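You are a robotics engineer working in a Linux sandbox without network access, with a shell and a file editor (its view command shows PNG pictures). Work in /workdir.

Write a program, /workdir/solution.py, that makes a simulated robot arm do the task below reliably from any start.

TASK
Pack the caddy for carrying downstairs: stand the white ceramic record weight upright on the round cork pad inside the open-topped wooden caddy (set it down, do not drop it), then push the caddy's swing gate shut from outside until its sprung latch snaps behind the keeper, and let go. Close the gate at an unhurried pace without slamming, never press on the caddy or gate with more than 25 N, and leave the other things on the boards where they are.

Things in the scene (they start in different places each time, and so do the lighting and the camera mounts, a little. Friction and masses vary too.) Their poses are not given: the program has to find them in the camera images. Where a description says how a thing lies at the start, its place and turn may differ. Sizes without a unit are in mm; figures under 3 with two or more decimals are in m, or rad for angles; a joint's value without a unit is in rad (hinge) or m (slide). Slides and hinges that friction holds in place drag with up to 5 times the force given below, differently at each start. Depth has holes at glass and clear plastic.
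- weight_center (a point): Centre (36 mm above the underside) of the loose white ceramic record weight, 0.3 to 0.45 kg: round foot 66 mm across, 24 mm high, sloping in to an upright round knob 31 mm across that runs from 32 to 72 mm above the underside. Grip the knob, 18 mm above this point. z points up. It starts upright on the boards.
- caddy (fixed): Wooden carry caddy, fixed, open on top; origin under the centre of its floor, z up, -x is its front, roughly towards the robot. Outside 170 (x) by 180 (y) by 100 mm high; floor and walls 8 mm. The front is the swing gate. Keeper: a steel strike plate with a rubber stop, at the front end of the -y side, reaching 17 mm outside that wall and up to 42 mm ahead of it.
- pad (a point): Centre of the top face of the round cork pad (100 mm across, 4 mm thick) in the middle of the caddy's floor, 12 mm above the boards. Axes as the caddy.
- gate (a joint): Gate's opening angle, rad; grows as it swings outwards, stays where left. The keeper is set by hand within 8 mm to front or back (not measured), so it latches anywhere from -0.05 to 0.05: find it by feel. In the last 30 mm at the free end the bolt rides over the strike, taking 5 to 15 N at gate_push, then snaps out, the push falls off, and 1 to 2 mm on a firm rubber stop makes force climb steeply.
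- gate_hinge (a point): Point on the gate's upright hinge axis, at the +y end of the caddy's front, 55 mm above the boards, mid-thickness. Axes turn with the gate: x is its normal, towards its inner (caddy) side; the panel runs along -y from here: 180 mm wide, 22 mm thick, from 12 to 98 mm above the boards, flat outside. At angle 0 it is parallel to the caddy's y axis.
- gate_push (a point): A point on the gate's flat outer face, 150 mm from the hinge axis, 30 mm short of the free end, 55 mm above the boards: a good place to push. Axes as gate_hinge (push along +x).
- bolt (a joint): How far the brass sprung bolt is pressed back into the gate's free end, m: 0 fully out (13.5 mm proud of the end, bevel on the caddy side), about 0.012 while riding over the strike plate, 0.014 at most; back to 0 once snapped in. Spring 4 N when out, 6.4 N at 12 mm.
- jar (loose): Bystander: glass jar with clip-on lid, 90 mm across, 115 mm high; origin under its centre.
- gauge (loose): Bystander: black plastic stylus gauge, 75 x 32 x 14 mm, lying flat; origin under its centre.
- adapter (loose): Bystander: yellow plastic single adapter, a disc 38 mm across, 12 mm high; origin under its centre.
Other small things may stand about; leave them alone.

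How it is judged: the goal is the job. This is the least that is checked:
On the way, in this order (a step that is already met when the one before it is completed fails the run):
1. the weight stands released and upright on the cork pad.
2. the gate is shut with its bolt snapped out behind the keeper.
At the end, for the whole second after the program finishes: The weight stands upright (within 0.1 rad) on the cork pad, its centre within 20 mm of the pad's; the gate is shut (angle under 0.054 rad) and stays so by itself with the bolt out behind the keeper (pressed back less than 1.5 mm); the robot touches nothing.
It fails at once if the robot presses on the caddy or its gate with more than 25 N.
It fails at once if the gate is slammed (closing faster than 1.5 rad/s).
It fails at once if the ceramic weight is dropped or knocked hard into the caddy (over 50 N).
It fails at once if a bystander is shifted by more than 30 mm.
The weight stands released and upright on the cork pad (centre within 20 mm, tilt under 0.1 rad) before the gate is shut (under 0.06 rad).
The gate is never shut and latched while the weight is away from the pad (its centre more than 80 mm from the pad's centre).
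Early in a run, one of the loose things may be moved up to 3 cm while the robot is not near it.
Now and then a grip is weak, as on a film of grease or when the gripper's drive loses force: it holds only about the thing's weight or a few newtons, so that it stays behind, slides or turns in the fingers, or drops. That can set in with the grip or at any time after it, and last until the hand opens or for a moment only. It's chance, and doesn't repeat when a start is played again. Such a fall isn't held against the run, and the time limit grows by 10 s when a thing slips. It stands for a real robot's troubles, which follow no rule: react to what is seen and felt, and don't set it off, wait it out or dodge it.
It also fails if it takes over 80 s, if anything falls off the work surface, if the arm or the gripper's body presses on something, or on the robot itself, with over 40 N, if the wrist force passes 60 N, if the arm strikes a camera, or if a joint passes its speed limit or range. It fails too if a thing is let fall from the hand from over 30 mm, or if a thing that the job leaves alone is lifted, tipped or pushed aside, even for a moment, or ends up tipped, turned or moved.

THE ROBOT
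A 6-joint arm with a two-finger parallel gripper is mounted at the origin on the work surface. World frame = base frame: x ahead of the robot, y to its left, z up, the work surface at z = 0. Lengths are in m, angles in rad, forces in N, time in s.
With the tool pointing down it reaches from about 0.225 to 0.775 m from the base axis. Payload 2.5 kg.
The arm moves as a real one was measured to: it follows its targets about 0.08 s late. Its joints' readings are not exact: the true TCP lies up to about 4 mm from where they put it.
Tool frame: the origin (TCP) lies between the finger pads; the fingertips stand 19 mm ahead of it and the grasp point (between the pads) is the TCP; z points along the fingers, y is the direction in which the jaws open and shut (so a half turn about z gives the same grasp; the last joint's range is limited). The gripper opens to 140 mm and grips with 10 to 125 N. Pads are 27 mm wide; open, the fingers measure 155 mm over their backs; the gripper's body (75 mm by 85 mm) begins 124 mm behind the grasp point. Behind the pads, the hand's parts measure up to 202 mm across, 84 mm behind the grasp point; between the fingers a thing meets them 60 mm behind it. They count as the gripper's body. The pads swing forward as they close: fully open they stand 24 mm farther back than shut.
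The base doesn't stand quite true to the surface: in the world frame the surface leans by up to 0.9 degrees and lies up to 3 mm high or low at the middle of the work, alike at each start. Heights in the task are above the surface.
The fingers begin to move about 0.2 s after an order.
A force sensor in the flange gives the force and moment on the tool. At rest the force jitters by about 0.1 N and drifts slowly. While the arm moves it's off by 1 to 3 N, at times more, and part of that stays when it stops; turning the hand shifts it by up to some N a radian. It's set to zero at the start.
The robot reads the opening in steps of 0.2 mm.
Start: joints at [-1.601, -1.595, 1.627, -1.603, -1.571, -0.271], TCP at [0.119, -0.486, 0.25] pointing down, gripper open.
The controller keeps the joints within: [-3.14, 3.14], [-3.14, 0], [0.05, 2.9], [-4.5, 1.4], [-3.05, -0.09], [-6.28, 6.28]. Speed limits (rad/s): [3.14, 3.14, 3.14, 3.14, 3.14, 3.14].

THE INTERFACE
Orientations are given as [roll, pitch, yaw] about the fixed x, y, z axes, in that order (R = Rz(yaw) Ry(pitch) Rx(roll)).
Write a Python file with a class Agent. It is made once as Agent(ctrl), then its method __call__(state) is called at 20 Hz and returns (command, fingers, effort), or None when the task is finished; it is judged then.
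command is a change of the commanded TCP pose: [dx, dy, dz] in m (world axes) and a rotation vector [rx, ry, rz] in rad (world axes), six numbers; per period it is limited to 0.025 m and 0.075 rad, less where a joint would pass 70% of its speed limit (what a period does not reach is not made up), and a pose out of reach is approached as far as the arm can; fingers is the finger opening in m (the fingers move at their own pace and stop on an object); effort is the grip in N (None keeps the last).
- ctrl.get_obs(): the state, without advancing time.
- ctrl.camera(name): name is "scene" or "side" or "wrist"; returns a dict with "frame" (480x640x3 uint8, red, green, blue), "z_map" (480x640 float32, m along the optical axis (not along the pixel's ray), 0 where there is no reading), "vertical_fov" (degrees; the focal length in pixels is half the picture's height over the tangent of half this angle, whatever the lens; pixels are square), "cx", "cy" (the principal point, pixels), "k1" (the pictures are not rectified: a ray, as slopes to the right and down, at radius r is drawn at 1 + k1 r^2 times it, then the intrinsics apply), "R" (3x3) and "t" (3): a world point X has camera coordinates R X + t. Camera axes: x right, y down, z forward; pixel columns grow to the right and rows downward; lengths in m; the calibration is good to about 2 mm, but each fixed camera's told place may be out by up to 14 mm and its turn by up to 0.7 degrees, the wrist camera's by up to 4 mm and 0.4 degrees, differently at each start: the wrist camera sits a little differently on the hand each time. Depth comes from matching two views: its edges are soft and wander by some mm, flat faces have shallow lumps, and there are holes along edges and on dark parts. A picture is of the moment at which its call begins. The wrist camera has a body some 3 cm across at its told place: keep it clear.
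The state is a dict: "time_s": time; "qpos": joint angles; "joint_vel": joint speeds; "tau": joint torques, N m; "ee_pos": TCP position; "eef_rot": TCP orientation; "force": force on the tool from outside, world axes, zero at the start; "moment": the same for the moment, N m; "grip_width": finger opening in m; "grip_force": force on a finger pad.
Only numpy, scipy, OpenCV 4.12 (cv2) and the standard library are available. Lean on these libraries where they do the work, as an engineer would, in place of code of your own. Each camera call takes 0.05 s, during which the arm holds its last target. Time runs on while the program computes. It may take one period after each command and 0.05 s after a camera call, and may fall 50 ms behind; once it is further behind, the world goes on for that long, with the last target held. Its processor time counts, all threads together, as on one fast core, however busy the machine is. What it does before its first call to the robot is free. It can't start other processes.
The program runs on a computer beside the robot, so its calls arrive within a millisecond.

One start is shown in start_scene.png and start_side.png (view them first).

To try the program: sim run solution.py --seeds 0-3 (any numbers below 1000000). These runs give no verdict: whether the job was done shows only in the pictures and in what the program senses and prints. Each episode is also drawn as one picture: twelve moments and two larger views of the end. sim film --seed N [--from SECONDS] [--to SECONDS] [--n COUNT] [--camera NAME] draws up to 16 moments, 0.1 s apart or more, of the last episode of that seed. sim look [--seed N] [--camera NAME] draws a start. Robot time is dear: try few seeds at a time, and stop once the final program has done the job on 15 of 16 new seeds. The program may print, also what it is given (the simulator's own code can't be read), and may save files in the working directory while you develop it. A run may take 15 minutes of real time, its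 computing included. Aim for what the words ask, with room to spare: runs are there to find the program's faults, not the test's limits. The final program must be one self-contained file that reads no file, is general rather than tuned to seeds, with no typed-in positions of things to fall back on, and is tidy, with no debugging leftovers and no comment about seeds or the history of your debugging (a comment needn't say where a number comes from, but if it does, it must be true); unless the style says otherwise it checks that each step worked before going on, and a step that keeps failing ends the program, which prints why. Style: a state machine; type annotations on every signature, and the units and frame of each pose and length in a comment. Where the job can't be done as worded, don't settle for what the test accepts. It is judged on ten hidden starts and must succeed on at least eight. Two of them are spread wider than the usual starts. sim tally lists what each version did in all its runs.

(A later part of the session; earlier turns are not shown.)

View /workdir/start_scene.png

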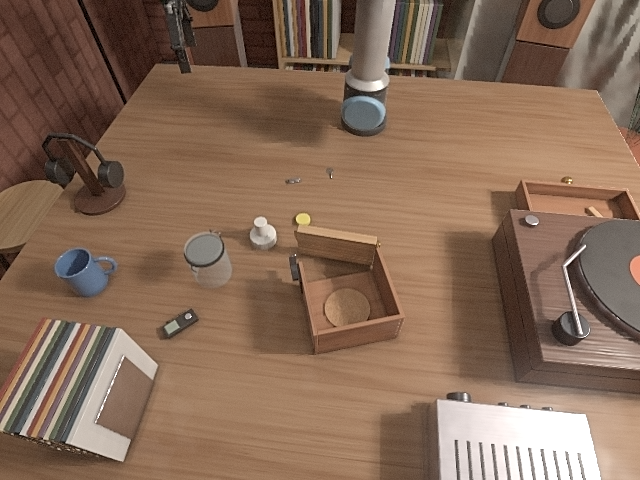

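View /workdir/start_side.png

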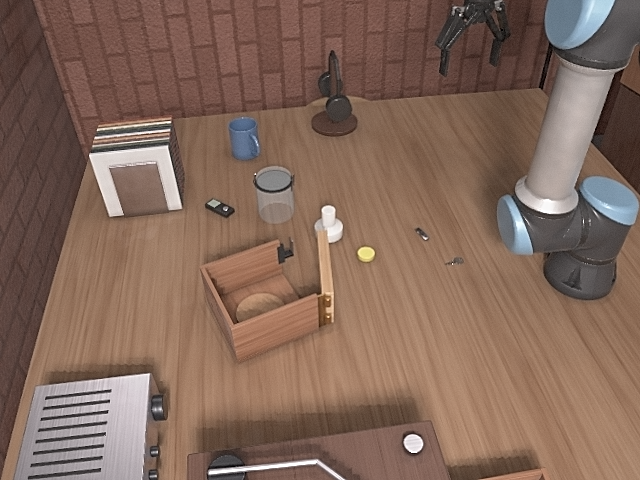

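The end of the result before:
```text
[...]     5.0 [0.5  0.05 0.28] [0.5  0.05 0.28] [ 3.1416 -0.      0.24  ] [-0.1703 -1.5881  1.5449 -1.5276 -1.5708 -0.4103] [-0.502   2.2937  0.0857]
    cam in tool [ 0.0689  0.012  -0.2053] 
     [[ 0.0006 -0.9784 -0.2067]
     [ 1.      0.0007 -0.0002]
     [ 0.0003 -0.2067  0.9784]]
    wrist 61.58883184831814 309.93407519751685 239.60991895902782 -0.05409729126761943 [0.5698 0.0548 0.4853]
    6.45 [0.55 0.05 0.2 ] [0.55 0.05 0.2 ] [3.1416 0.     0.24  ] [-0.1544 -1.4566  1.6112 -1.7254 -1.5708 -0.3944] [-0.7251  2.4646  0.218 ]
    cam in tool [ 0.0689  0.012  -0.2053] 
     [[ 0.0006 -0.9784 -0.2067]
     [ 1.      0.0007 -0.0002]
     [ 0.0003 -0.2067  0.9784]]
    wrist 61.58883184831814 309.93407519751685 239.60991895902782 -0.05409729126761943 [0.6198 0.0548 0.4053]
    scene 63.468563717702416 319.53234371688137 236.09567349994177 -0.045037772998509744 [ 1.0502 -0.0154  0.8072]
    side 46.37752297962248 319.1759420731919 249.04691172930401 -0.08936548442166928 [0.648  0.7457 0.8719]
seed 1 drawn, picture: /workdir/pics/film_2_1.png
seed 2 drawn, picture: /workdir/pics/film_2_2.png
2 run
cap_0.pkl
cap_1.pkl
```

```bash
cd /workdir; cat > viz.py <<'E'
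import numpy as np,cv2,pickle,sys
def cloud(c):
    f=240/np.tan(np.radians(c['vertical_fov'])/2)
    v,u=np.mgrid[:480,:640]; d=np.stack([(u-c['cx'])/f,(v-c['cy'])/f],-1); r=d.copy()
    for i in range(6): r=d/(1+c['k1']*(r**2).sum(-1,keepdims=True))
    z=c['z_map']; P=np.dstack([r*z[...,None],z]); return (P-c['t'])@c['R'],z>0
def hm(c,lo=-.01,hi=.13):
    P,ok=cloud(c); h=cv2.applyColorMap(np.clip((P[...,2]-lo)/(hi-lo)*255,0,255).astype('u1'),cv2.COLORMAP_TURBO);h[~ok]=0;return h
if __name__=='__main__':
    d=pickle.load(open(sys.argv[1],'rb')); idx=[int(i) for i in sys.argv[2:]]
    cv2.imwrite('m.png',np.vstack([np.hstack([d[i][1]['frame'][...,::-1],hm(d[i][1])]) for i in idx]))
E
python3 viz.py data/cap_1.pkl 0 1 3 4 5
```

View /workdir/m.png

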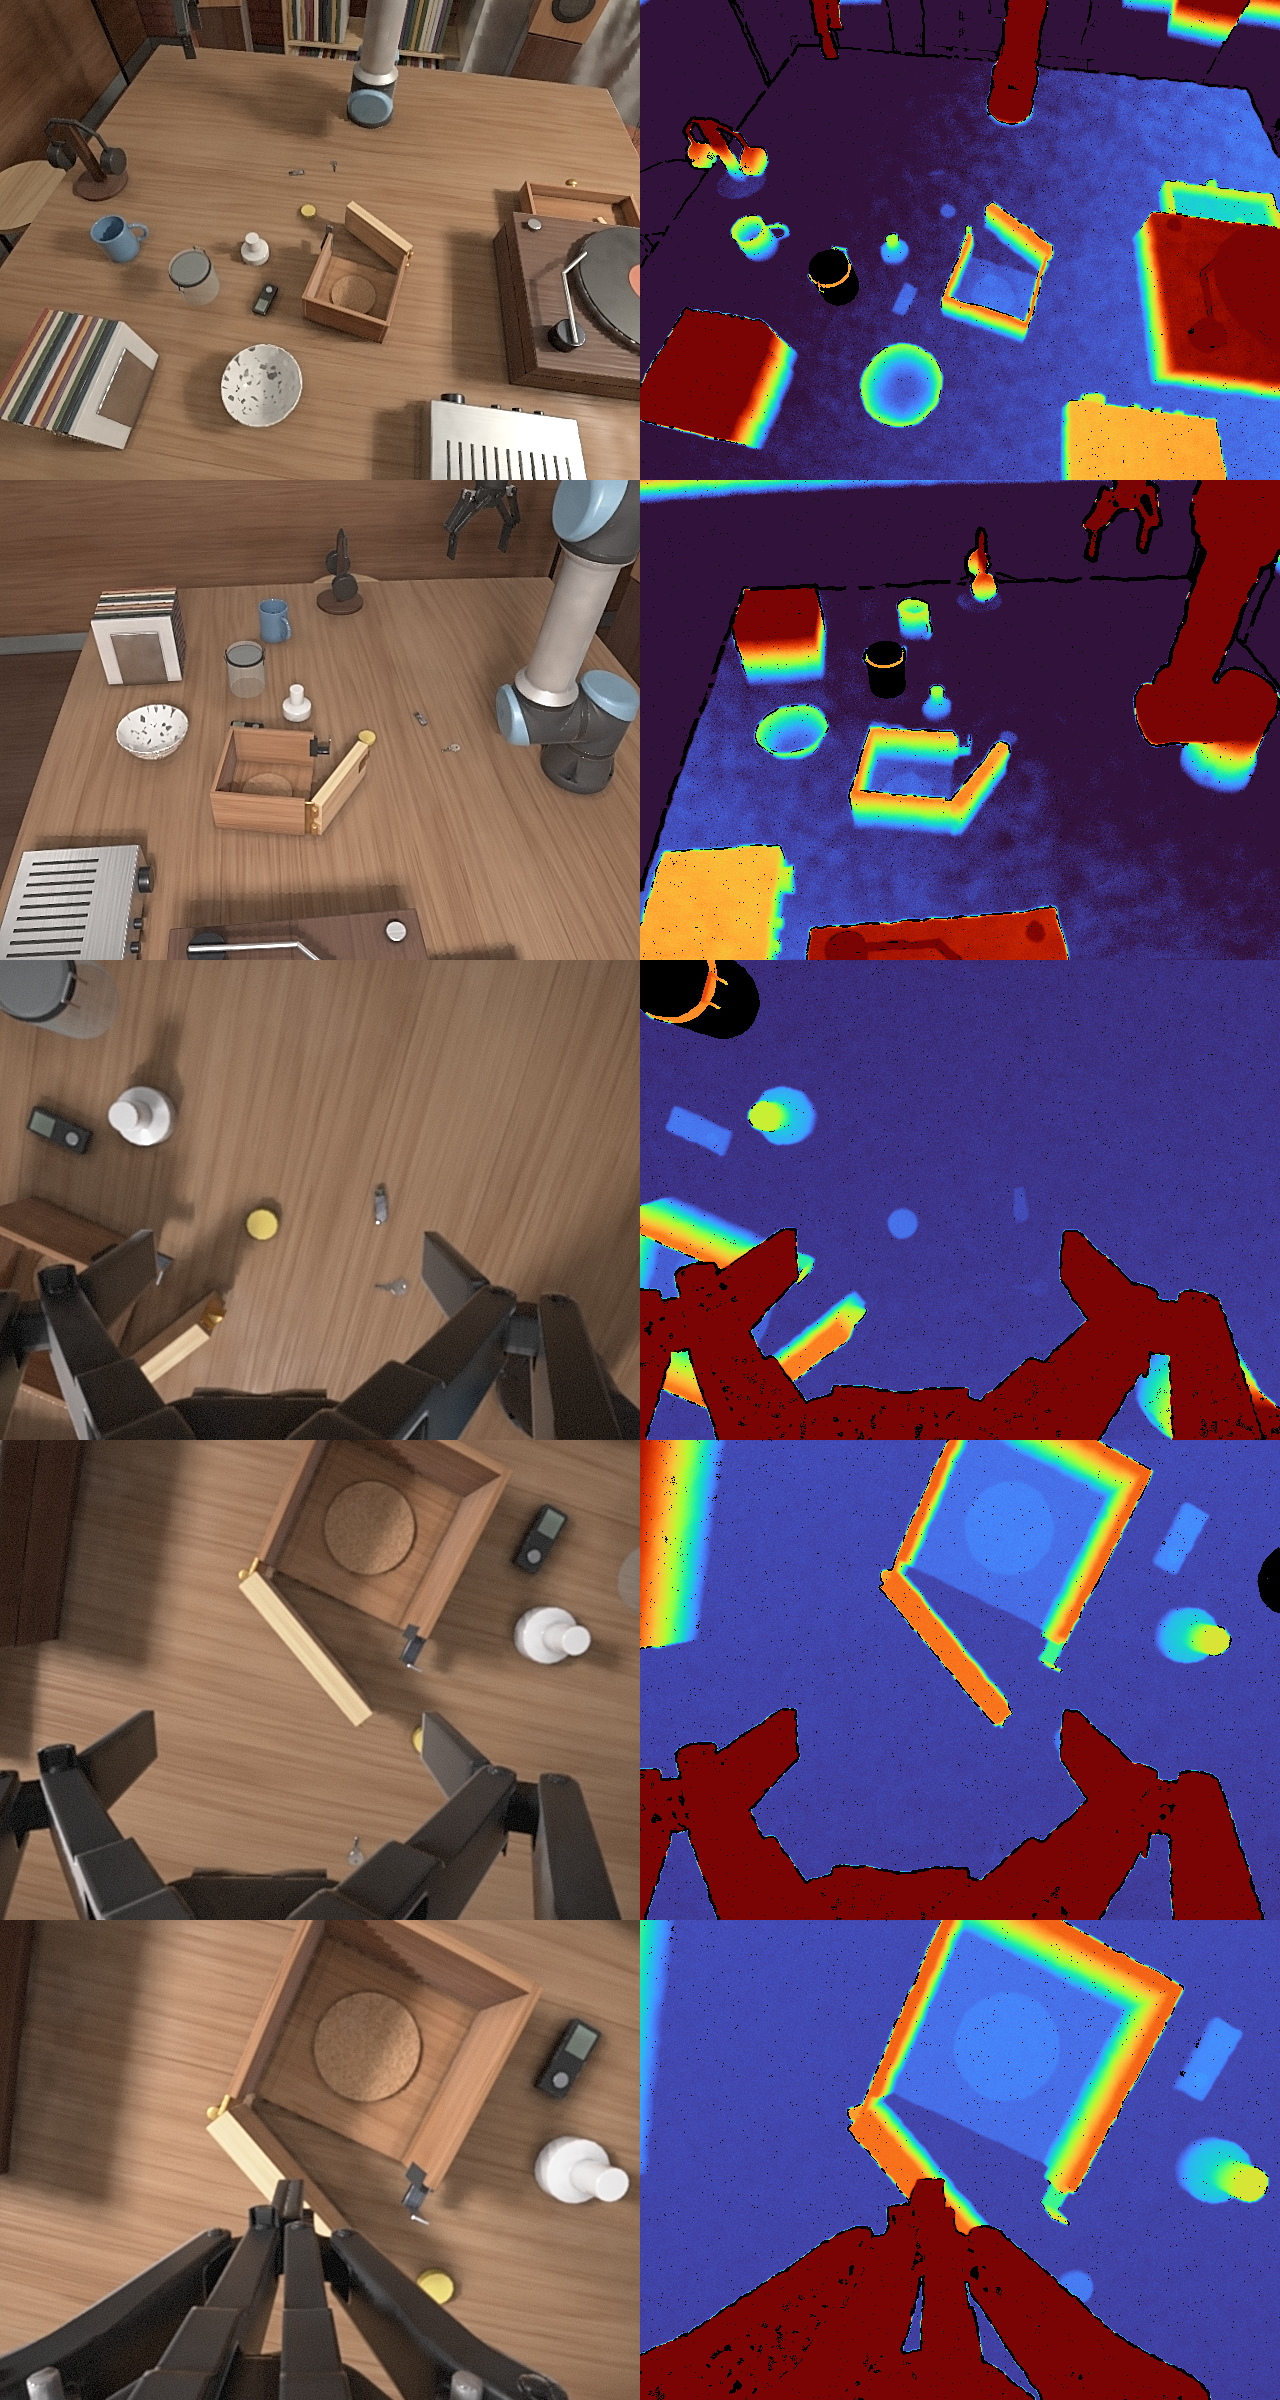

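```bash
cd /workdir; sim run cap.py --seeds 4-7 | grep -E "seed|peaks"; cat > fing.py <<'E'
from viz import *
from scipy.spatial.transform import Rotation as Rot
import glob
np.set_printoptions(precision=1,suppress=True)
ims=[]
for f in sorted(glob.glob('data/cap_*')):
    d=pickle.load(open(f,'rb'))
    row=[]
    for i in (3,5):
        n,c,s=d[i];P,ok=cloud(c);R=Rot.from_euler('xyz',s['eef_rot']).as_matrix()
        T=((P-s['ee_pos'])@R*1000)[ok]; T=T[(T[:,2]<40)]
        for a,b in((1,2),(0,2)):
            im=np.zeros((400,480),'u1'); u=(T[:,a]*2+240).astype(int);v=(T[:,b]*2+320).astype(int);k=(u>=0)&(u<480)&(v>=0)&(v<400)
            im[v[k],u[k]]=255; im[320,:]=90; im[:,240]=90; row.append(im)
        if i==3:
          for sg in(-1,1):
            k=(T[:,1]*sg>55)&(T[:,1]*sg<85)&(T[:,2]>-40); Q=T[k]; z=np.percentile(Q[:,2],99)
            q=Q[(Q[:,2]>z-25)&(Q[:,2]<z-5)]
            print(f,sg,len(q),'ztip %.1f'%z,'y',np.percentile(q[:,1],[5,50,95]),'x',np.percentile(q[:,0],[2,50,98]))
    ims.append(np.hstack(row))
cv2.imwrite('m.png',np.vstack(ims[:3]))
E
python3 fing.py
```

View /workdir/m.png

```text
seed 4: ran (8.9 s)
  peaks (forces smoothed over 0.04 s; joint_speed as a share of its limit): {'wrist_N': 0.79, 'joint_speed': 0.23}
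seed 5: ran (8.9 s)
  peaks (forces smoothed over 0.04 s; joint_speed as a share of its limit): {'wrist_N': 0.79, 'joint_speed': 0.23}
seed 6: ran (8.9 s)
  peaks (forces smoothed over 0.04 s; joint_speed as a share of its limit): {'wrist_N': 0.79, 'joint_speed': 0.23}
seed 7: ran (8.9 s)
  peaks (forces smoothed over 0.04 s; joint_speed as a share of its limit): {'wrist_N': 0.79, 'joint_speed': 0.23}
seed 4 drawn, picture: /workdir/pics/film_6_4.png
seed 5 drawn, picture: /workdir/pics/film_6_5.png
seed 6 drawn, picture: /workdir/pics/film_6_6.png
seed 7 drawn, picture: /workdir/pics/film_6_7.png
data/cap_0.pkl -1 411 ztip 8.5 y [-79.4 -73.1 -72.5] x [-18.1   1.1  12. ]
data/cap_0.pkl 1 49 ztip 22.3 y [69.1 71.8 78.9] x [-28.   -2.9  10.2]
data/cap_1.pkl -1 148 ztip 14.8 y [-75.9 -70.  -69.1] x [-19.5  -0.1  10.5]
data/cap_1.pkl 1 92 ztip 15.5 y [70.6 72.3 81.2] x [-29.3  -1.6  10. ]
data/cap_2.pkl -1 729 ztip 1.1 y [-75.9 -71.1 -70.6] x [-15.9   2.1  12.9]
data/cap_2.pkl 1 51 ztip 17.5 y [69.7 72.1 80.8] x [-31.3  -2.4  12.4]
data/cap_3.pkl -1 134 ztip 12.6 y [-81.  -70.3 -68.8] x [-26.3   1.7  12.2]
data/cap_3.pkl 1 37 ztip 19.6 y [73.2 77.2 83.5] x [-38.7   4.   10.9]
data/cap_4.pkl -1 188 ztip 15.0 y [-80.  -69.7 -68.9] x [-20.5   4.4  15.9]
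data/cap_4.pkl 1 46 ztip 22.1 y [72.4 74.2 82.1] x [-23.1   2.5  14.6]
data/cap_5.pkl -1 86 ztip 19.0 y [-81.3 -71.8 -70.5] x [-22.8   0.5  13.4]
data/cap_5.pkl 1 98 ztip 18.8 y [69.8 72.2 81.7] x [-25.8   2.4  14. ]
```

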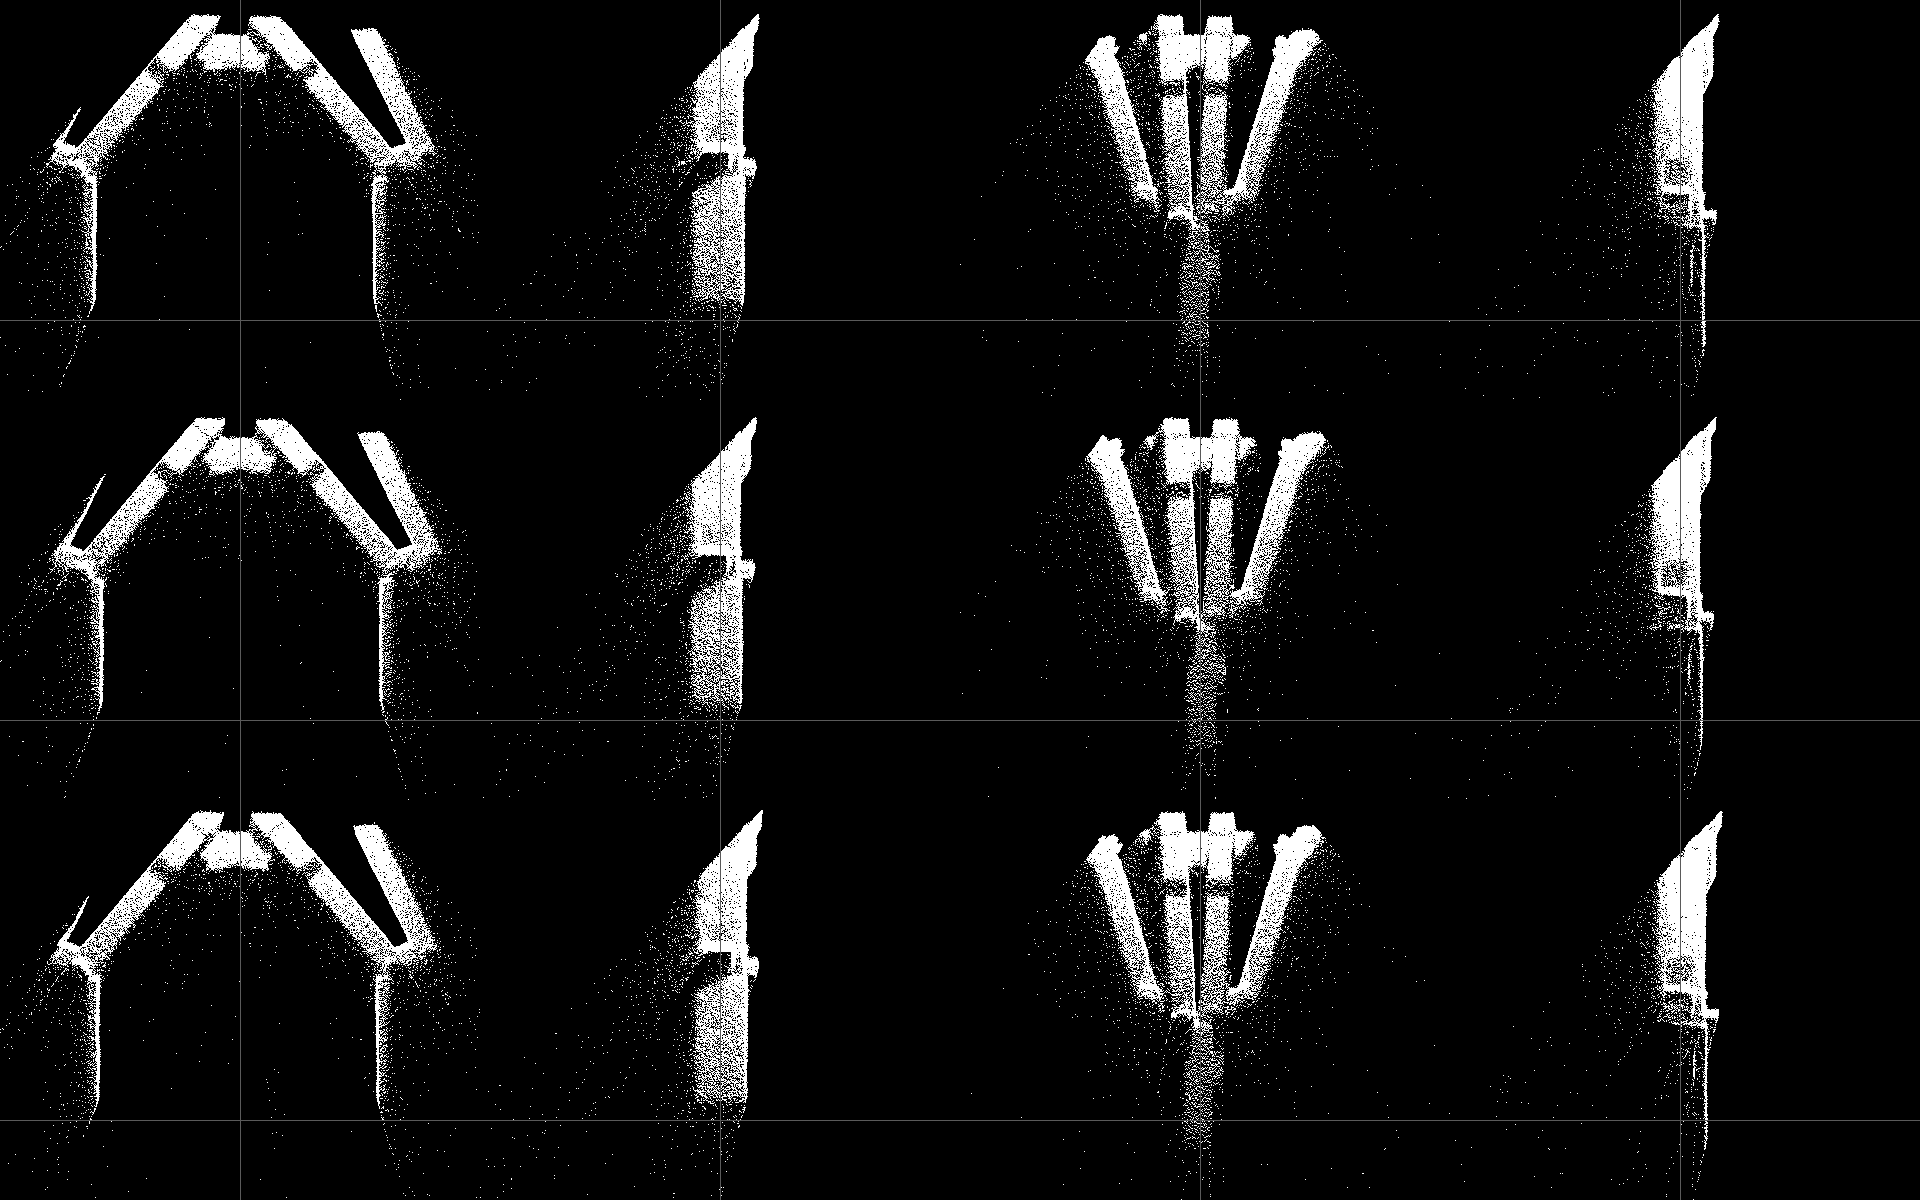

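```bash
cd /workdir; cat > part1.py <<'E'
"""Stand the record weight on the caddy's cork pad, then push the gate shut until it latches.

Units are m, rad, N and s. Poses are in the world frame unless a comment says otherwise.
"Board coordinates" are world x and y with the height above the boards in place of z.
"""
from __future__ import annotations

from collections import Counter
from dataclasses import dataclass, replace
from enum import Enum, auto
from typing import Any, Callable, Generator, Optional

import cv2
import numpy as np
from scipy import ndimage
from scipy.optimize import least_squares
from scipy.spatial import cKDTree
from scipy.spatial.transform import Rotation

cv2.setNumThreads(1)

Array = np.ndarray
UP = np.array([0.0, 0.0, 1.0])

# Weight: outline as (radius, height above its underside), m.
WEIGHT_OUTLINE = np.array([[0, 0], [0.033, 0], [0.033, 0.024], [0.0155, 0.032], [0.0155, 0.072], [0, 0.072]])
FOOT_RADIUS = 0.033  # m
KNOB_DIAMETER = 0.031  # m
WEIGHT_CENTRE = 0.036  # m above the underside
GRIP_HEIGHT = 0.056  # m above the underside

# Caddy: boxes as (centre, half size), m, caddy frame.
CADDY_BOXES = np.array([
    [[0.081, 0, 0.05], [0.004, 0.09, 0.05]],
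    [[0, 0.086, 0.05], [0.085, 0.004, 0.05]],
    [[0, -0.086, 0.05], [0.085, 0.004, 0.05]],
])
WALL_HEIGHT = 0.100  # m above the boards
PAD_HEIGHT = 0.012  # m above the boards
HINGE = np.array([-0.098, 0.090])  # m, caddy frame

# Gate: m, gate frame (origin on the boards under the hinge, x towards the inner side).
GATE_BOX = np.array([[[0, -0.09, 0.055], [0.011, 0.09, 0.043]]])


# ---------------------------------------------------------------- perception

@dataclass(frozen=True)
class View:
    """The trustworthy pixels of one camera picture."""
    points: Array  # (n, 3) m, board coordinates
    white: Array  # (n,) whether the pixel is white or light grey
    plane: Array  # the boards: world z = plane @ (x, y, 1), m

    def boards_z(self, xy: Array) -> float:
        """World z of the boards under world xy, m."""
        return float(self.plane @ [xy[0], xy[1], 1.0])


@dataclass(frozen=True)
class Caddy:
    xy: Array  # m, world: centre of the floor and of the pad
    yaw: float  # rad, world
    z: float  # m, world: the boards under it

    def hinge(self) -> Array:
        """World xy of the gate's hinge, m."""
        return self.xy + turn(self.yaw) @ HINGE


@dataclass(frozen=True)
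class Weight:
    base: Array  # m, world: centre of the underside
    axis: Array  # unit vector, world: from the underside to the knob
    boards_z: float  # m, world: the boards under it

    def at(self, height: float) -> Array:
        """World point on the axis, `height` m from the underside."""
        return self.base + height * self.axis

    def tilt(self) -> float:
        """Angle from upright, rad."""
        return float(np.arccos(np.clip(self.axis[2], -1, 1)))


def turn(angle: float) -> Array:
    """2x2 rotation by `angle` rad."""
    return np.array([[np.cos(angle), -np.sin(angle)], [np.sin(angle), np.cos(angle)]])


def to_local(points: Array, xy: Array, yaw: float) -> Array:
    """Points in board coordinates, expressed in an upright frame at world `xy` (m) and `yaw` (rad)."""
    return np.column_stack([(points[:, :2] - xy) @ turn(yaw), points[:, 2]])


def thin(points: Array, count: int) -> Array:
    """At most `count` evenly picked rows."""
    return points[::max(1, -(-len(points) // count))]


def fit_boards(points: Array) -> Array:
    """Plane z = plane @ (x, y, 1) through the world points (m) that lie on the boards."""
    points = thin(points[np.abs(points[:, 2]) < 0.04], 3000)
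    design = np.column_stack([points[:, :2], np.ones(len(points))])
    plane = np.array([0.0, 0.0, np.median(points[:, 2])])
    for band in (0.02, 0.01, 0.005, 0.003, 0.003):
        near = np.abs(points[:, 2] - design @ plane) < band
        plane = np.linalg.lstsq(design[near], points[near, 2], rcond=None)[0]
    return plane


def pixel_rays(picture: dict[str, Any]) -> Array:
    """(rows, columns, 3) ray of every pixel at unit depth, camera frame."""
    rows, columns = picture["z_map"].shape
    focal = rows / 2 / np.tan(np.radians(picture["vertical_fov"]) / 2)
    matrix = np.array([[focal, 0, picture["cx"]], [0, focal, picture["cy"]], [0, 0, 1]])
    pixels = np.dstack(np.meshgrid(np.arange(columns), np.arange(rows))).astype(np.float32)
    slopes = cv2.undistortPoints(pixels.reshape(-1, 1, 2), matrix, np.array([picture["k1"], 0, 0, 0]))
    return np.dstack([slopes.reshape(rows, columns, 2), np.ones((rows, columns), np.float32)])


def read_picture(picture: dict[str, Any], rays: Array, stride: int) -> tuple[Array, Array]:
    """World points (m) of the pixels away from depth edges, and which of them are white."""
    depth, kernel = picture["z_map"], np.ones((3, 3), np.uint8)
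    step = cv2.dilate(depth, kernel) - cv2.erode(np.where(depth > 0, depth, np.float32(9)), kernel)
    good = ((depth > 0) & (step < 0.025 * depth))[::stride, ::stride]
    in_camera = rays[::stride, ::stride][good] * depth[::stride, ::stride][good][:, None]
    hsv = cv2.cvtColor(picture["frame"], cv2.COLOR_RGB2HSV)[::stride, ::stride][good]
    return (in_camera - picture["t"]) @ picture["R"], (hsv[:, 1] < 60) & (hsv[:, 2] > 90)


def make_view(points: Array, white: Array, plane: Array) -> View:
    """View of world points (m), measured from the boards' plane."""
    heights = points[:, 2] - points[:, :2] @ plane[:2] - plane[2]
    return View(np.column_stack([points[:, :2], heights]), white, plane)


def box_distance(points: Array, boxes: Array) -> Array:
    """Signed distance (m) from points to the nearest box, both in the same frame."""
    beyond = np.abs(points[:, None] - boxes[:, 0]) - boxes[:, 1]
    return (np.linalg.norm(np.maximum(beyond, 0), axis=2) + np.minimum(beyond.max(axis=2), 0)).min(axis=1)


def fit_boxes(points: Array, boxes: Array, xy: Array, yaw: float) -> tuple[Array, float, Array]:
    """Refine the world xy (m) and yaw (rad) of upright boxes; also gives the matched points, box frame."""
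    pose = np.array([*xy, yaw])
    for band in (0.015, 0.006):
        near = thin(points[box_distance(to_local(points, pose[:2], pose[2]), boxes) < band], 1200)
        if len(near) < 30:
            return pose[:2], float(pose[2]), np.empty((0, 3))
        pose = least_squares(lambda p: box_distance(to_local(near, p[:2], p[2]), boxes), pose,
                             loss="soft_l1", f_scale=band / 4, x_scale=[1, 1, 10], max_nfev=15).x
    local = to_local(near, pose[:2], pose[2])
    return pose[:2], float(pose[2]), local[np.abs(box_distance(local, boxes)) < 0.004]


def refine_caddy(view: View, xy: Array, yaw: float) -> Optional[Caddy]:
    """Fit the three walls from a guess (world, m and rad); None unless all three are seen."""
    points = view.points[(view.points[:, 2] > 0.03) & (view.points[:, 2] < 0.11)]
    points = points[np.linalg.norm(points[:, :2] - xy, axis=1) < 0.16]
    xy, yaw, matched = fit_boxes(points[to_local(points, xy, yaw)[:, 0] > -0.07], CADDY_BOXES, xy, yaw)
    if any(np.sum(box_distance(matched, wall[None]) < 0.004) < 25 for wall in CADDY_BOXES):
        return None
    return Caddy(xy, yaw, view.boards_z(xy))


def find_caddy(view: View) -> Optional[Caddy]:
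    """Match the walls' U-shaped rim against a plan of everything in reach, then refine it."""
    cell, reach = 0.005, 0.95  # m
    edges = np.arange(-reach, reach + cell / 2, cell)
    ahead = edges[edges > 0]
    high = view.points[view.points[:, 2] > 0.07]
    rim, taller = (np.histogram2d(p[:, 0], p[:, 1], (ahead, edges))[0] > 0
                   for p in (high[high[:, 2] < 0.11], high[high[:, 2] > 0.12]))
    plan = (rim & ~taller).astype(np.float32)
    grid = np.mgrid[-28:29, -28:29].reshape(2, -1).T * cell
    grid = np.column_stack([grid, np.full(len(grid), 0.05)])
    best_score, best_xy, best_yaw = -np.inf, np.zeros(2), 0.0
    for yaw in np.arange(-1.3, 1.31, 0.1):
        local = to_local(grid, np.zeros(2), yaw)
        distance = box_distance(local, CADDY_BOXES)
        wall, empty = distance < 0.002, (distance > 0.012) & (distance < 0.04) & (local[:, 0] > -0.07)
        template = (wall / wall.sum() - 2.0 * empty / empty.sum()).reshape(57, 57).astype(np.float32)
        _, score, _, (column, row) = cv2.minMaxLoc(cv2.filter2D(plan, -1, template))
        if score > best_score:
            best_score, best_xy, best_yaw = score, np.array([ahead[row], edges[column]]) + cell / 2, yaw
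    return refine_caddy(view, best_xy, best_yaw) if best_score > 0.4 else None


def find_gate(view: View, caddy: Caddy) -> Optional[float]:
    """The gate's opening angle, rad; None if its panel is not seen."""
    points = view.points[(view.points[:, 2] > 0.075) & (view.points[:, 2] < 0.11)]
    local = to_local(points, caddy.hinge(), caddy.yaw)
    radius, bearing = np.hypot(local[:, 0], local[:, 1]), np.arctan2(-local[:, 0], -local[:, 1])
    swept = (radius > 0.05) & (radius < 0.17) & (bearing > -0.15) & (bearing < 2.0)
    if swept.sum() < 50:
        return None
    counts, edges = np.histogram(bearing[swept], np.arange(-0.15, 2.0, 0.02))
    guess = edges[np.argmax(ndimage.gaussian_filter1d(counts.astype(float), 3, mode="constant"))]
    _, yaw, matched = fit_boxes(points[radius < 0.2], GATE_BOX, caddy.hinge(), caddy.yaw - guess)
    if len(matched) < 50 or np.ptp(matched[:, 1]) < 0.1:
        return None
    return caddy.yaw - yaw


def weight_distance(points: Array, base: Array, axis: Array) -> Array:
    """Distance (m) from points to the surface of a weight, all in the same frame."""
    height = (points - base) @ axis
    radius = np.linalg.norm(points - base - height[:, None] * axis, axis=1)
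    offset = np.column_stack([radius, height])[:, None] - WEIGHT_OUTLINE[:-1]
    side = np.diff(WEIGHT_OUTLINE, axis=0)
    along = np.clip((offset * side).sum(axis=2) / (side ** 2).sum(axis=1), 0, 1)
    return np.linalg.norm(offset - along[..., None] * side, axis=2).min(axis=1)


def fit_weight(points: Array, base: Array, axis: Array) -> tuple[float, Array, Array]:
    """Refine base (m) and axis from a guess, in the points' frame; gives the mean misfit (m) first."""
    across = np.linalg.svd(axis[None])[2][1:]

    def unpack(p: Array) -> tuple[Array, Array]:
        leaned = axis + p[3:] @ across
        leaned /= np.linalg.norm(leaned)
        return p[:3] - WEIGHT_CENTRE * leaned, leaned

    fit = least_squares(lambda p: weight_distance(points, *unpack(p)), [*(base + WEIGHT_CENTRE * axis), 0, 0],
                        loss="soft_l1", f_scale=0.002, x_scale=[1, 1, 1, 30, 30], max_nfev=25)
    return float(np.minimum(fit.fun, 0.01).mean()), *unpack(fit.x)


def white_blobs(view: View) -> list[Array]:
    """Separate white things of about the weight's size, each as points in board coordinates (m)."""
    x, y, height = view.points.T
    points = view.points[view.white & (height > 0.008) & (height < 0.15) & (x > 0) & (np.hypot(x, y) < 0.85)]
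    if len(points) == 0:
        return []
    cells = ((points[:, :2] - points[:, :2].min(axis=0)) / 0.004).astype(int)
    plan = np.zeros(cells.max(axis=0) + 1, bool)
    plan[tuple(cells.T)] = True
    labels = ndimage.label(ndimage.binary_dilation(plan, iterations=2))[0][tuple(cells.T)]
    blobs = [points[labels == label] for label in np.flatnonzero(np.bincount(labels) >= 60)]
    spans = [np.ptp(np.percentile(blob, [2, 98], axis=0), axis=0) for blob in blobs]
    return [blob for blob, span in zip(blobs, spans) if 0.04 < span[:2].max() < 0.1 and span[2] > 0.025]


def find_weight(view: View, tolerance: float) -> Optional[Weight]:
    """The white thing that best fits the weight's shape, upright or fallen, within `tolerance` m."""
    blobs = [thin(blob, 300) for blob in white_blobs(view)]
    lying = [np.array([np.cos(a), np.sin(a), -0.15]) / np.hypot(1, 0.15) for a in np.arange(6) * np.pi / 3]
    for axes in ([UP], lying):
        fits = []
        for blob in blobs:
            top = np.percentile(blob[:, 2], 98)
            centre = np.array([*blob[:, :2].mean(axis=0), top - WEIGHT_CENTRE])
            fits += [fit_weight(blob, centre - WEIGHT_CENTRE * axis, axis) for axis in axes]
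        if fits:
            misfit, base, axis = min(fits, key=lambda fit: fit[0])
            if misfit < tolerance:
                return Weight(base + view.boards_z(base) * UP, axis, view.boards_z(base))
    return None
E
cat > t1.py <<'E'
from part1 import *
import part1,pickle,glob,time
np.set_printoptions(precision=4,suppress=True)
of=part1.fit_weight; log=[]
def fw(*a):
    r=of(*a);log.append(round(r[0]*1000,2));return r
part1.fit_weight=fw
for f in sorted(glob.glob('data/cap_*')):
    d=pickle.load(open(f,'rb')); print(f); c0=None
    for i in (0,1,3,4,5):
        n,c,s=d[i]; rays=pixel_rays(c); t=time.process_time()
        P,w=read_picture(c,rays,2 if n=='wrist' else 1)
        k=(P[:,0]>0.1)&(np.hypot(P[:,0],P[:,1])<0.9);P=P[k];w=w[k]
        v=make_view(P,w,fit_boards(P)); t1=time.process_time()
        cd=find_caddy(v) if n!='wrist' else refine_caddy(v,c0.xy,c0.yaw)
        if i==0:c0=cd
        t2=time.process_time();log.clear()
        W=find_weight(v,0.0025);t3=time.process_time()
        print(' ',n,'%.2f %.2f %.2f'%(t1-t,t2-t1,t3-t2),cd and (cd.xy,round(cd.yaw,4),round(cd.z,4)),W and (W.base,round(W.tilt(),3),round(W.base[2]-W.boards_z,4)),log)
        if cd and i in(0,4):
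            g=find_gate(v,cd)
            if g is not None:
                p=v.points[(v.points[:,2]>0.075)&(v.points[:,2]<0.11)]
                xy,yaw,m=fit_boxes(p,GATE_BOX,cd.hinge(),cd.yaw-g); print('      gate %.3f'%g,(xy-cd.xy)@turn(cd.yaw),m[:,1].min(),m[:,1].max())
E
OMP_NUM_THREADS=1 python3 t1.py
```

```text
data/cap_0.pkl
  scene 0.03 0.12 0.02 (array([0.6705, 0.093 ]), 0.3, -0.0027) (array([ 0.4391, -0.3444, -0.0126]), 0.048, np.float64(-0.0012)) [2.96, 1.18]
      gate 0.488 [-0.1117  0.0867] -0.18271616082915648 0.0030504960015298372
  side 0.02 0.12 0.02 (array([0.6582, 0.0924]), 0.2716, -0.0018) (array([ 0.4227, -0.3471, -0.0079]), 0.033, np.float64(-0.002)) [2.22, 1.99]
  wrist 0.01 0.01 0.01 (array([0.6608, 0.0874]), 0.3491, -0.0003) (array([ 0.4488, -0.3532, -0.0045]), 0.005, np.float64(-0.0004)) [0.6]
  wrist 0.01 0.01 0.01 None (array([ 0.4449, -0.3551, -0.002 ]), 0.02, np.float64(-0.0001)) [0.77]
  wrist 0.01 0.03 0.14 (array([0.6543, 0.0926]), 0.3546, 0.0012) None [2.73, 3.27, 3.04, 2.87, 2.84, 3.17, 3.66]
data/cap_1.pkl
  scene 0.03 0.12 0.06 (array([0.6538, 0.02  ]), -0.1914, -0.0026) (array([ 0.5767, -0.2258, -0.0088]), 0.023, np.float64(-0.001)) [5.52, 1.13, 6.22, 4.24]
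      gate 0.440 [-0.1033  0.0974] -0.18137861111996956 0.001956233764730256
  side 0.02 0.12 0.03 (array([0.6745, 0.022 ]), -0.1961, -0.0053) (array([ 0.2075, -0.0017,  0.0966]), 0.818, np.float64(0.1092)) [2.07, 2.15, 5.22]
  wrist 0.01 0.01 0.01 (array([0.6561, 0.0126]), -0.1878, -0.0029) (array([ 0.5924, -0.2238, -0.0041]), 0.005, np.float64(-0.0001)) [0.66]
  wrist 0.01 0.01 0.01 (array([0.6489, 0.0092]), -0.1943, 0.0006) (array([ 0.5932, -0.2291, -0.0003]), 0.003, np.float64(-0.0002)) [0.74]
      gate 0.477 [-0.0928  0.0908] -0.17992150065027315 0.0026330262201022005
  wrist 0.01 0.02 0.01 (array([0.6505, 0.0172]), -0.191, 0.0006) (array([ 0.5935, -0.2281, -0.0002]), 0.003, np.float64(-0.0002)) [0.65]
data/cap_2.pkl
  scene 0.02 0.11 0.02 (array([0.6797, 0.0504]), -0.3462, 0.0026) (array([ 0.4008, -0.4206, -0.0037]), 0.044, np.float64(0.0)) [1.37, 3.05]
      gate 0.634 [-0.1021  0.0945] -0.18324257113758688 0.00224285039647361
  side 0.02 0.12 0.02 (array([0.6935, 0.0501]), -0.3322, 0.0003) (array([ 0.4189, -0.4231, -0.0077]), 0.041, np.float64(-0.0011)) [2.05, 3.87]
  wrist 0.01 0.01 0.01 None (array([ 0.4081, -0.4274, -0.0044]), 0.006, np.float64(-0.0002)) [0.62]
  wrist 0.01 0.02 0.13 (array([0.6773, 0.0454]), -0.3399, 0.0013) (array([ 0.3969, -0.4427,  0.0089]), 2.131, np.float64(0.0086)) [2.77, 2.71, 1.36, 1.36, 2.27, 3.23, 3.31]
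      gate 0.661 [-0.0928  0.0918] -0.18247479672890546 0.0032801684683057626
  wrist 0.01 0.02 0.00 (array([0.6774, 0.0457]), -0.335, 0.0016) None []
data/cap_3.pkl
  scene 0.02 0.14 0.02 (array([0.6279, 0.0793]), 0.3467, 0.0065) (array([ 0.4018, -0.3671, -0.0027]), 0.042, np.float64(-0.0011)) [1.27, 2.9]
      gate 0.575 [-0.1031  0.0926] -0.1836871907483432 0.0038640827442390324
  side 0.02 0.13 0.03 (array([0.6237, 0.0918]), 0.3346, 0.0056) (array([ 0.3883, -0.3482, -0.0028]), 0.075, np.float64(-0.0008)) [1.7, 5.11]
  wrist 0.01 0.01 0.01 (array([0.6233, 0.0732]), 0.3533, 0.0012) (array([ 0.3844, -0.3636, -0.003 ]), 0.036, np.float64(-0.0001)) [0.68]
  wrist 0.01 0.02 0.00 (array([0.6141, 0.0746]), 0.3437, 0.0021) None []
      gate 0.593 [-0.0963  0.0926] -0.1820496114279186 0.002687796869460219
  wrist 0.01 0.02 0.12 (array([0.6148, 0.0749]), 0.3465, 0.0026) None [2.97, 3.35, 3.25, 3.24, 3.88, 3.87, 3.64]
data/cap_4.pkl
  scene 0.02 0.12 0.04 (array([0.6169, 0.029 ]), -0.1131, 0.0044) (array([ 0.4145, -0.2731,  0.0016]), 0.011, np.float64(-0.0009)) [3.0, 1.25, 4.17]
      gate 0.301 [-0.0924  0.0838] -0.1830712428964459 0.0025014059742106604
  side 0.02 0.14 0.02 (array([0.6114, 0.038 ]), -0.124, -0.0033) (array([ 0.4117, -0.2669, -0.0116]), 0.024, np.float64(-0.0017)) [1.62, 3.71]
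  wrist 0.01 0.02 0.01 (array([0.5998, 0.0311]), -0.0526, -0.0042) (array([ 0.4051, -0.2704, -0.0061]), 0.029, np.float64(-0.0002)) [0.68]
  wrist 0.01 0.02 0.00 (array([0.6037, 0.0327]), -0.0632, -0.0019) None []
      gate 0.371 [-0.0973  0.0931] -0.1828473445554338 0.0029055836029908393
  wrist 0.01 0.01 0.00 (array([0.6114, 0.0326]), -0.064, -0.0015) None []
data/cap_5.pkl
  scene 0.02 0.12 0.02 (array([0.6917, 0.0475]), -0.4085, 0.012) (array([ 0.5073, -0.1287,  0.0106]), 0.062, np.float64(-0.0)) [1.13, 4.39]
      gate 0.644 [-0.1029  0.0974] -0.17864592481688352 0.0016305026970549143
  side 0.02 0.12 0.03 (array([0.6996, 0.045 ]), -0.4006, -0.0081) (array([ 0.5124, -0.1303, -0.0118]), 0.009, np.float64(-0.0011)) [1.56, 3.76]
  wrist 0.01 0.01 0.01 (array([0.6918, 0.0497]), -0.4065, -0.0044) (array([ 0.5099, -0.1282, -0.0062]), 0.003, np.float64(-0.0001)) [0.63]
  wrist 0.01 0.01 0.01 (array([0.6909, 0.0492]), -0.4145, -0.0032) (array([ 0.5302, -0.1395, -0.0044]), 0.01, np.float64(0.0)) [0.6]
      gate 0.673 [-0.0935  0.0924] -0.18249445850994375 0.0033785719189788495
  wrist 0.01 0.02 0.01 (array([0.6912, 0.0496]), -0.4093, -0.0028) (array([ 0.5299, -0.139 , -0.0043]), 0.019, np.float64(-0.0003)) [0.58]
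```

```bash
cd /workdir; python3 - <<'E'
s=open('part1.py').read()
a=s.index('def fit_boxes'); b=s.index('def refine_caddy')
s=s[:a]+'''def fit_boxes(points: Array, boxes: Array, xy: Array, yaw: float) -> tuple[Array, float, Array]:
    """Refine the world xy (m) and yaw (rad) of upright panels; also gives the matched points, panel frame.

    The top edges are matched to the panels' mid-planes first, so that a thin panel's two faces are not confused.
    """
    mid_planes = boxes.copy()
    mid_planes[np.arange(len(boxes)), 1, boxes[:, 1].argmin(axis=1)] = 0
    mid_planes[:, 1, 2] = 1.0
    top_edges = points[points[:, 2] > boxes[0, :, 2].sum() - 0.006]
    pose = np.array([*xy, yaw])
    for seen, model, band in ((top_edges, mid_planes, 0.035), (top_edges, mid_planes, 0.015), (points, boxes, 0.004)):
        near = thin(seen[box_distance(to_local(seen, pose[:2], pose[2]), model) < band], 1200)
        if len(near) < 30:
            return pose[:2], float(pose[2]), np.empty((0, 3))
        pose = least_squares(lambda p: box_distance(to_local(near, p[:2], p[2]), model), pose,
                             loss="soft_l1", f_scale=band / 2, x_scale=[1, 1, 10], max_nfev=15).x
    return pose[:2], float(pose[2]), to_local(near, pose[:2], pose[2])


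'''+s[b:]
s=s.replace("(x > 0) & (np.hypot(x, y) < 0.85)]","(x > 0) & (np.abs(np.hypot(x, y) - 0.53) < 0.3)]")
s=s.replace("HINGE = np.array([-0.098, 0.090])","HINGE = np.array([-0.097, 0.090])")
open('part1.py','w').write(s)
E
OMP_NUM_THREADS=1 python3 t1.py | cut -c1-110; python3 - <<'E'
from part1 import *
import pickle
ims=[]
for f in (1,2,4):
    d=pickle.load(open(f'data/cap_{f}.pkl','rb'))
    def V(i,st):
        c=d[i][1];P,w=read_picture(c,pixel_rays(c),st);k=(P[:,0]>0.1)&(np.hypot(P[:,0],P[:,1])<0.9);P=P[k];return make_view(P,w[k],fit_boards(P))
    c=find_caddy(V(0,1)); v=V(4,1); c=refine_caddy(v,c.xy,c.yaw)
    L=to_local(v.points,c.xy,c.yaw);L=L[(L[:,2]>0.005)&(L[:,2]<.12)];L=L[np.argsort(L[:,2])]
    im=np.zeros((900,660,3),'u1');u=(330-L[:,1]*2500).astype(int);r=(260-L[:,0]*2500).astype(int);k=(u>=0)&(u<660)&(r>=0)&(r<900)
    col=cv2.applyColorMap((L[:,2]/.11*255).clip(0,255).astype('u1')[:,None],cv2.COLORMAP_TURBO)[:,0]
    im[r[k],u[k]]=col[k];im=cv2.dilate(im,np.ones((2,2)))
    for (cx,cy,_),(hx,hy,_) in CADDY_BOXES: cv2.rectangle(im,(int(330-(cy+hy)*2500),int(260-(cx+hx)*2500)),(int(330-(cy-hy)*2500),int(260-(cx-hx)*2500)),(255,255,255))
    cv2.circle(im,(330,260),125,(255,255,255));cv2.circle(im,(int(330-HINGE[1]*2500),int(260-HINGE[0]*2500)),3,(255,255,255))
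    ims.append(im)
cv2.imwrite('m.png',np.hstack(ims))
E
```

View /workdir/m.png

```text
data/cap_0.pkl
  scene 0.02 0.12 0.01 (array([0.6677, 0.092 ]), 0.3443, -0.0027) (array([ 0.4391, -0.3444, -0.0126]), 0.048, 
      gate 0.532 [-0.1046  0.0917] -0.18152895553607096 0.003419726726739961
  side 0.02 0.12 0.01 (array([0.6567, 0.0884]), 0.3512, -0.0018) (array([ 0.4227, -0.3471, -0.0079]), 0.033, n
  wrist 0.01 0.00 0.01 None (array([ 0.4488, -0.3532, -0.0045]), 0.005, np.float64(-0.0004)) [0.6]
  wrist 0.01 0.02 0.01 (array([0.6278, 0.0825]), 0.3572, 0.0007) (array([ 0.4449, -0.3551, -0.002 ]), 0.02, np
      gate 0.554 [-0.0752  0.0936] -0.1814333134453871 0.0025959639194428757
  wrist 0.01 0.03 0.13 (array([0.6468, 0.0899]), 0.355, 0.0012) None [2.73, 3.27, 3.04, 2.87, 2.84, 3.17, 3.66
data/cap_1.pkl
  scene 0.03 0.12 0.02 (array([0.6539, 0.0202]), -0.1915, -0.0026) (array([ 0.5767, -0.2258, -0.0088]), 0.023,
      gate 0.440 [-0.1031  0.0972] -0.18142690889515736 0.002340018323834872
  side 0.02 0.13 0.02 (array([0.6744, 0.0221]), -0.1929, -0.0053) (array([ 0.5994, -0.2242, -0.0094]), 0.065, 
  wrist 0.01 0.02 0.01 (array([0.6287, 0.0179]), -0.1909, -0.0028) (array([ 0.5924, -0.2238, -0.0041]), 0.005,
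  wrist 0.01 0.02 0.01 (array([0.6566, 0.0078]), -0.196, 0.0006) (array([ 0.5932, -0.2291, -0.0003]), 0.003, n
      gate 0.471 [-0.1016  0.0906] -0.17956699073811563 0.002983259977309746
  wrist 0.01 0.02 0.01 (array([0.6567, 0.0087]), -0.1947, 0.0006) (array([ 0.5935, -0.2281, -0.0002]), 0.003, 
data/cap_2.pkl
  scene 0.02 0.12 0.01 (array([0.6796, 0.0503]), -0.3458, 0.0026) (array([ 0.4008, -0.4206, -0.0037]), 0.044, 
      gate 0.635 [-0.1017  0.095 ] -0.17723795000784537 0.001779928500455272
  side 0.02 0.13 0.01 (array([0.6934, 0.0501]), -0.3321, 0.0003) (array([ 0.4189, -0.4231, -0.0077]), 0.041, n
  wrist 0.01 0.02 0.01 None (array([ 0.4081, -0.4274, -0.0044]), 0.006, np.float64(-0.0002)) [0.62]
  wrist 0.01 0.02 0.14 (array([0.6849, 0.0427]), -0.3427, 0.0013) (array([ 0.3969, -0.4427,  0.0089]), 2.131, 
      gate 0.630 [-0.1038  0.093 ] -0.18196632505600338 0.00456202556847811
  wrist 0.01 0.02 0.00 (array([0.6848, 0.043 ]), -0.3384, 0.0016) None []
data/cap_3.pkl
  scene 0.02 0.12 0.01 (array([0.6279, 0.0793]), 0.3475, 0.0065) (array([ 0.4018, -0.3671, -0.0027]), 0.042, n
      gate 0.576 [-0.1025  0.0933] -0.18122482493774908 0.005239453235452796
  side 0.02 0.13 0.03 (array([0.6236, 0.0919]), 0.3331, 0.0056) (array([ 0.3883, -0.3482, -0.0028]), 0.075, np
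  wrist 0.01 0.01 0.01 (array([0.6152, 0.0705]), 0.3431, 0.0012) (array([ 0.3844, -0.3636, -0.003 ]), 0.036, n
  wrist 0.01 0.02 0.00 (array([0.6214, 0.0772]), 0.3474, 0.0021) None []
      gate 0.596 [-0.1038  0.0931] -0.18203597867135857 0.003358660942494087
  wrist 0.01 0.02 0.12 (array([0.6217, 0.0774]), 0.3466, 0.0026) None [2.97, 3.35, 3.25, 3.24, 3.88, 3.87, 3.6
data/cap_4.pkl
  scene 0.02 0.12 0.01 (array([0.6124, 0.0261]), -0.0431, 0.0044) (array([ 0.4145, -0.2731,  0.0016]), 0.011, 
      gate 0.372 [-0.1025  0.0988] -0.18098768823807623 0.002729878404127231
  side 0.02 0.12 0.01 (array([0.6116, 0.0345]), -0.0547, -0.0034) (array([ 0.4117, -0.2669, -0.0116]), 0.024, 
  wrist 0.01 0.01 0.01 (array([0.6074, 0.0307]), -0.0549, -0.0042) (array([ 0.4051, -0.2704, -0.0061]), 0.029,
  wrist 0.01 0.02 0.00 (array([0.6111, 0.0322]), -0.0632, -0.0019) None []
      gate 0.370 [-0.1051  0.0923] -0.18198995149427885 0.002580203306940205
  wrist 0.01 0.02 0.00 (array([0.6114, 0.0327]), -0.0642, -0.0015) None []
data/cap_5.pkl
  scene 0.02 0.12 0.01 (array([0.6917, 0.0475]), -0.4077, 0.012) (array([ 0.5073, -0.1287,  0.0106]), 0.062, n
      gate 0.646 [-0.1027  0.0974] -0.17871743008466326 0.0025839842308222703
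  side 0.02 0.12 0.02 (array([0.6995, 0.0451]), -0.4011, -0.0081) (array([ 0.5124, -0.1303, -0.0118]), 0.009, 
  wrist 0.01 0.02 0.01 (array([0.6609, 0.063 ]), -0.4069, -0.0044) (array([ 0.5099, -0.1282, -0.0062]), 0.003,
  wrist 0.01 0.02 0.01 (array([0.6982, 0.0457]), -0.4178, -0.0033) (array([ 0.5302, -0.1395, -0.0044]), 0.01, 
      gate 0.656 [-0.1036  0.0927] -0.18188431563140142 0.003821021852547067
  wrist 0.01 0.02 0.01 (array([0.6984, 0.0464]), -0.4101, -0.0028) (array([ 0.5299, -0.139 , -0.0043]), 0.019,
```

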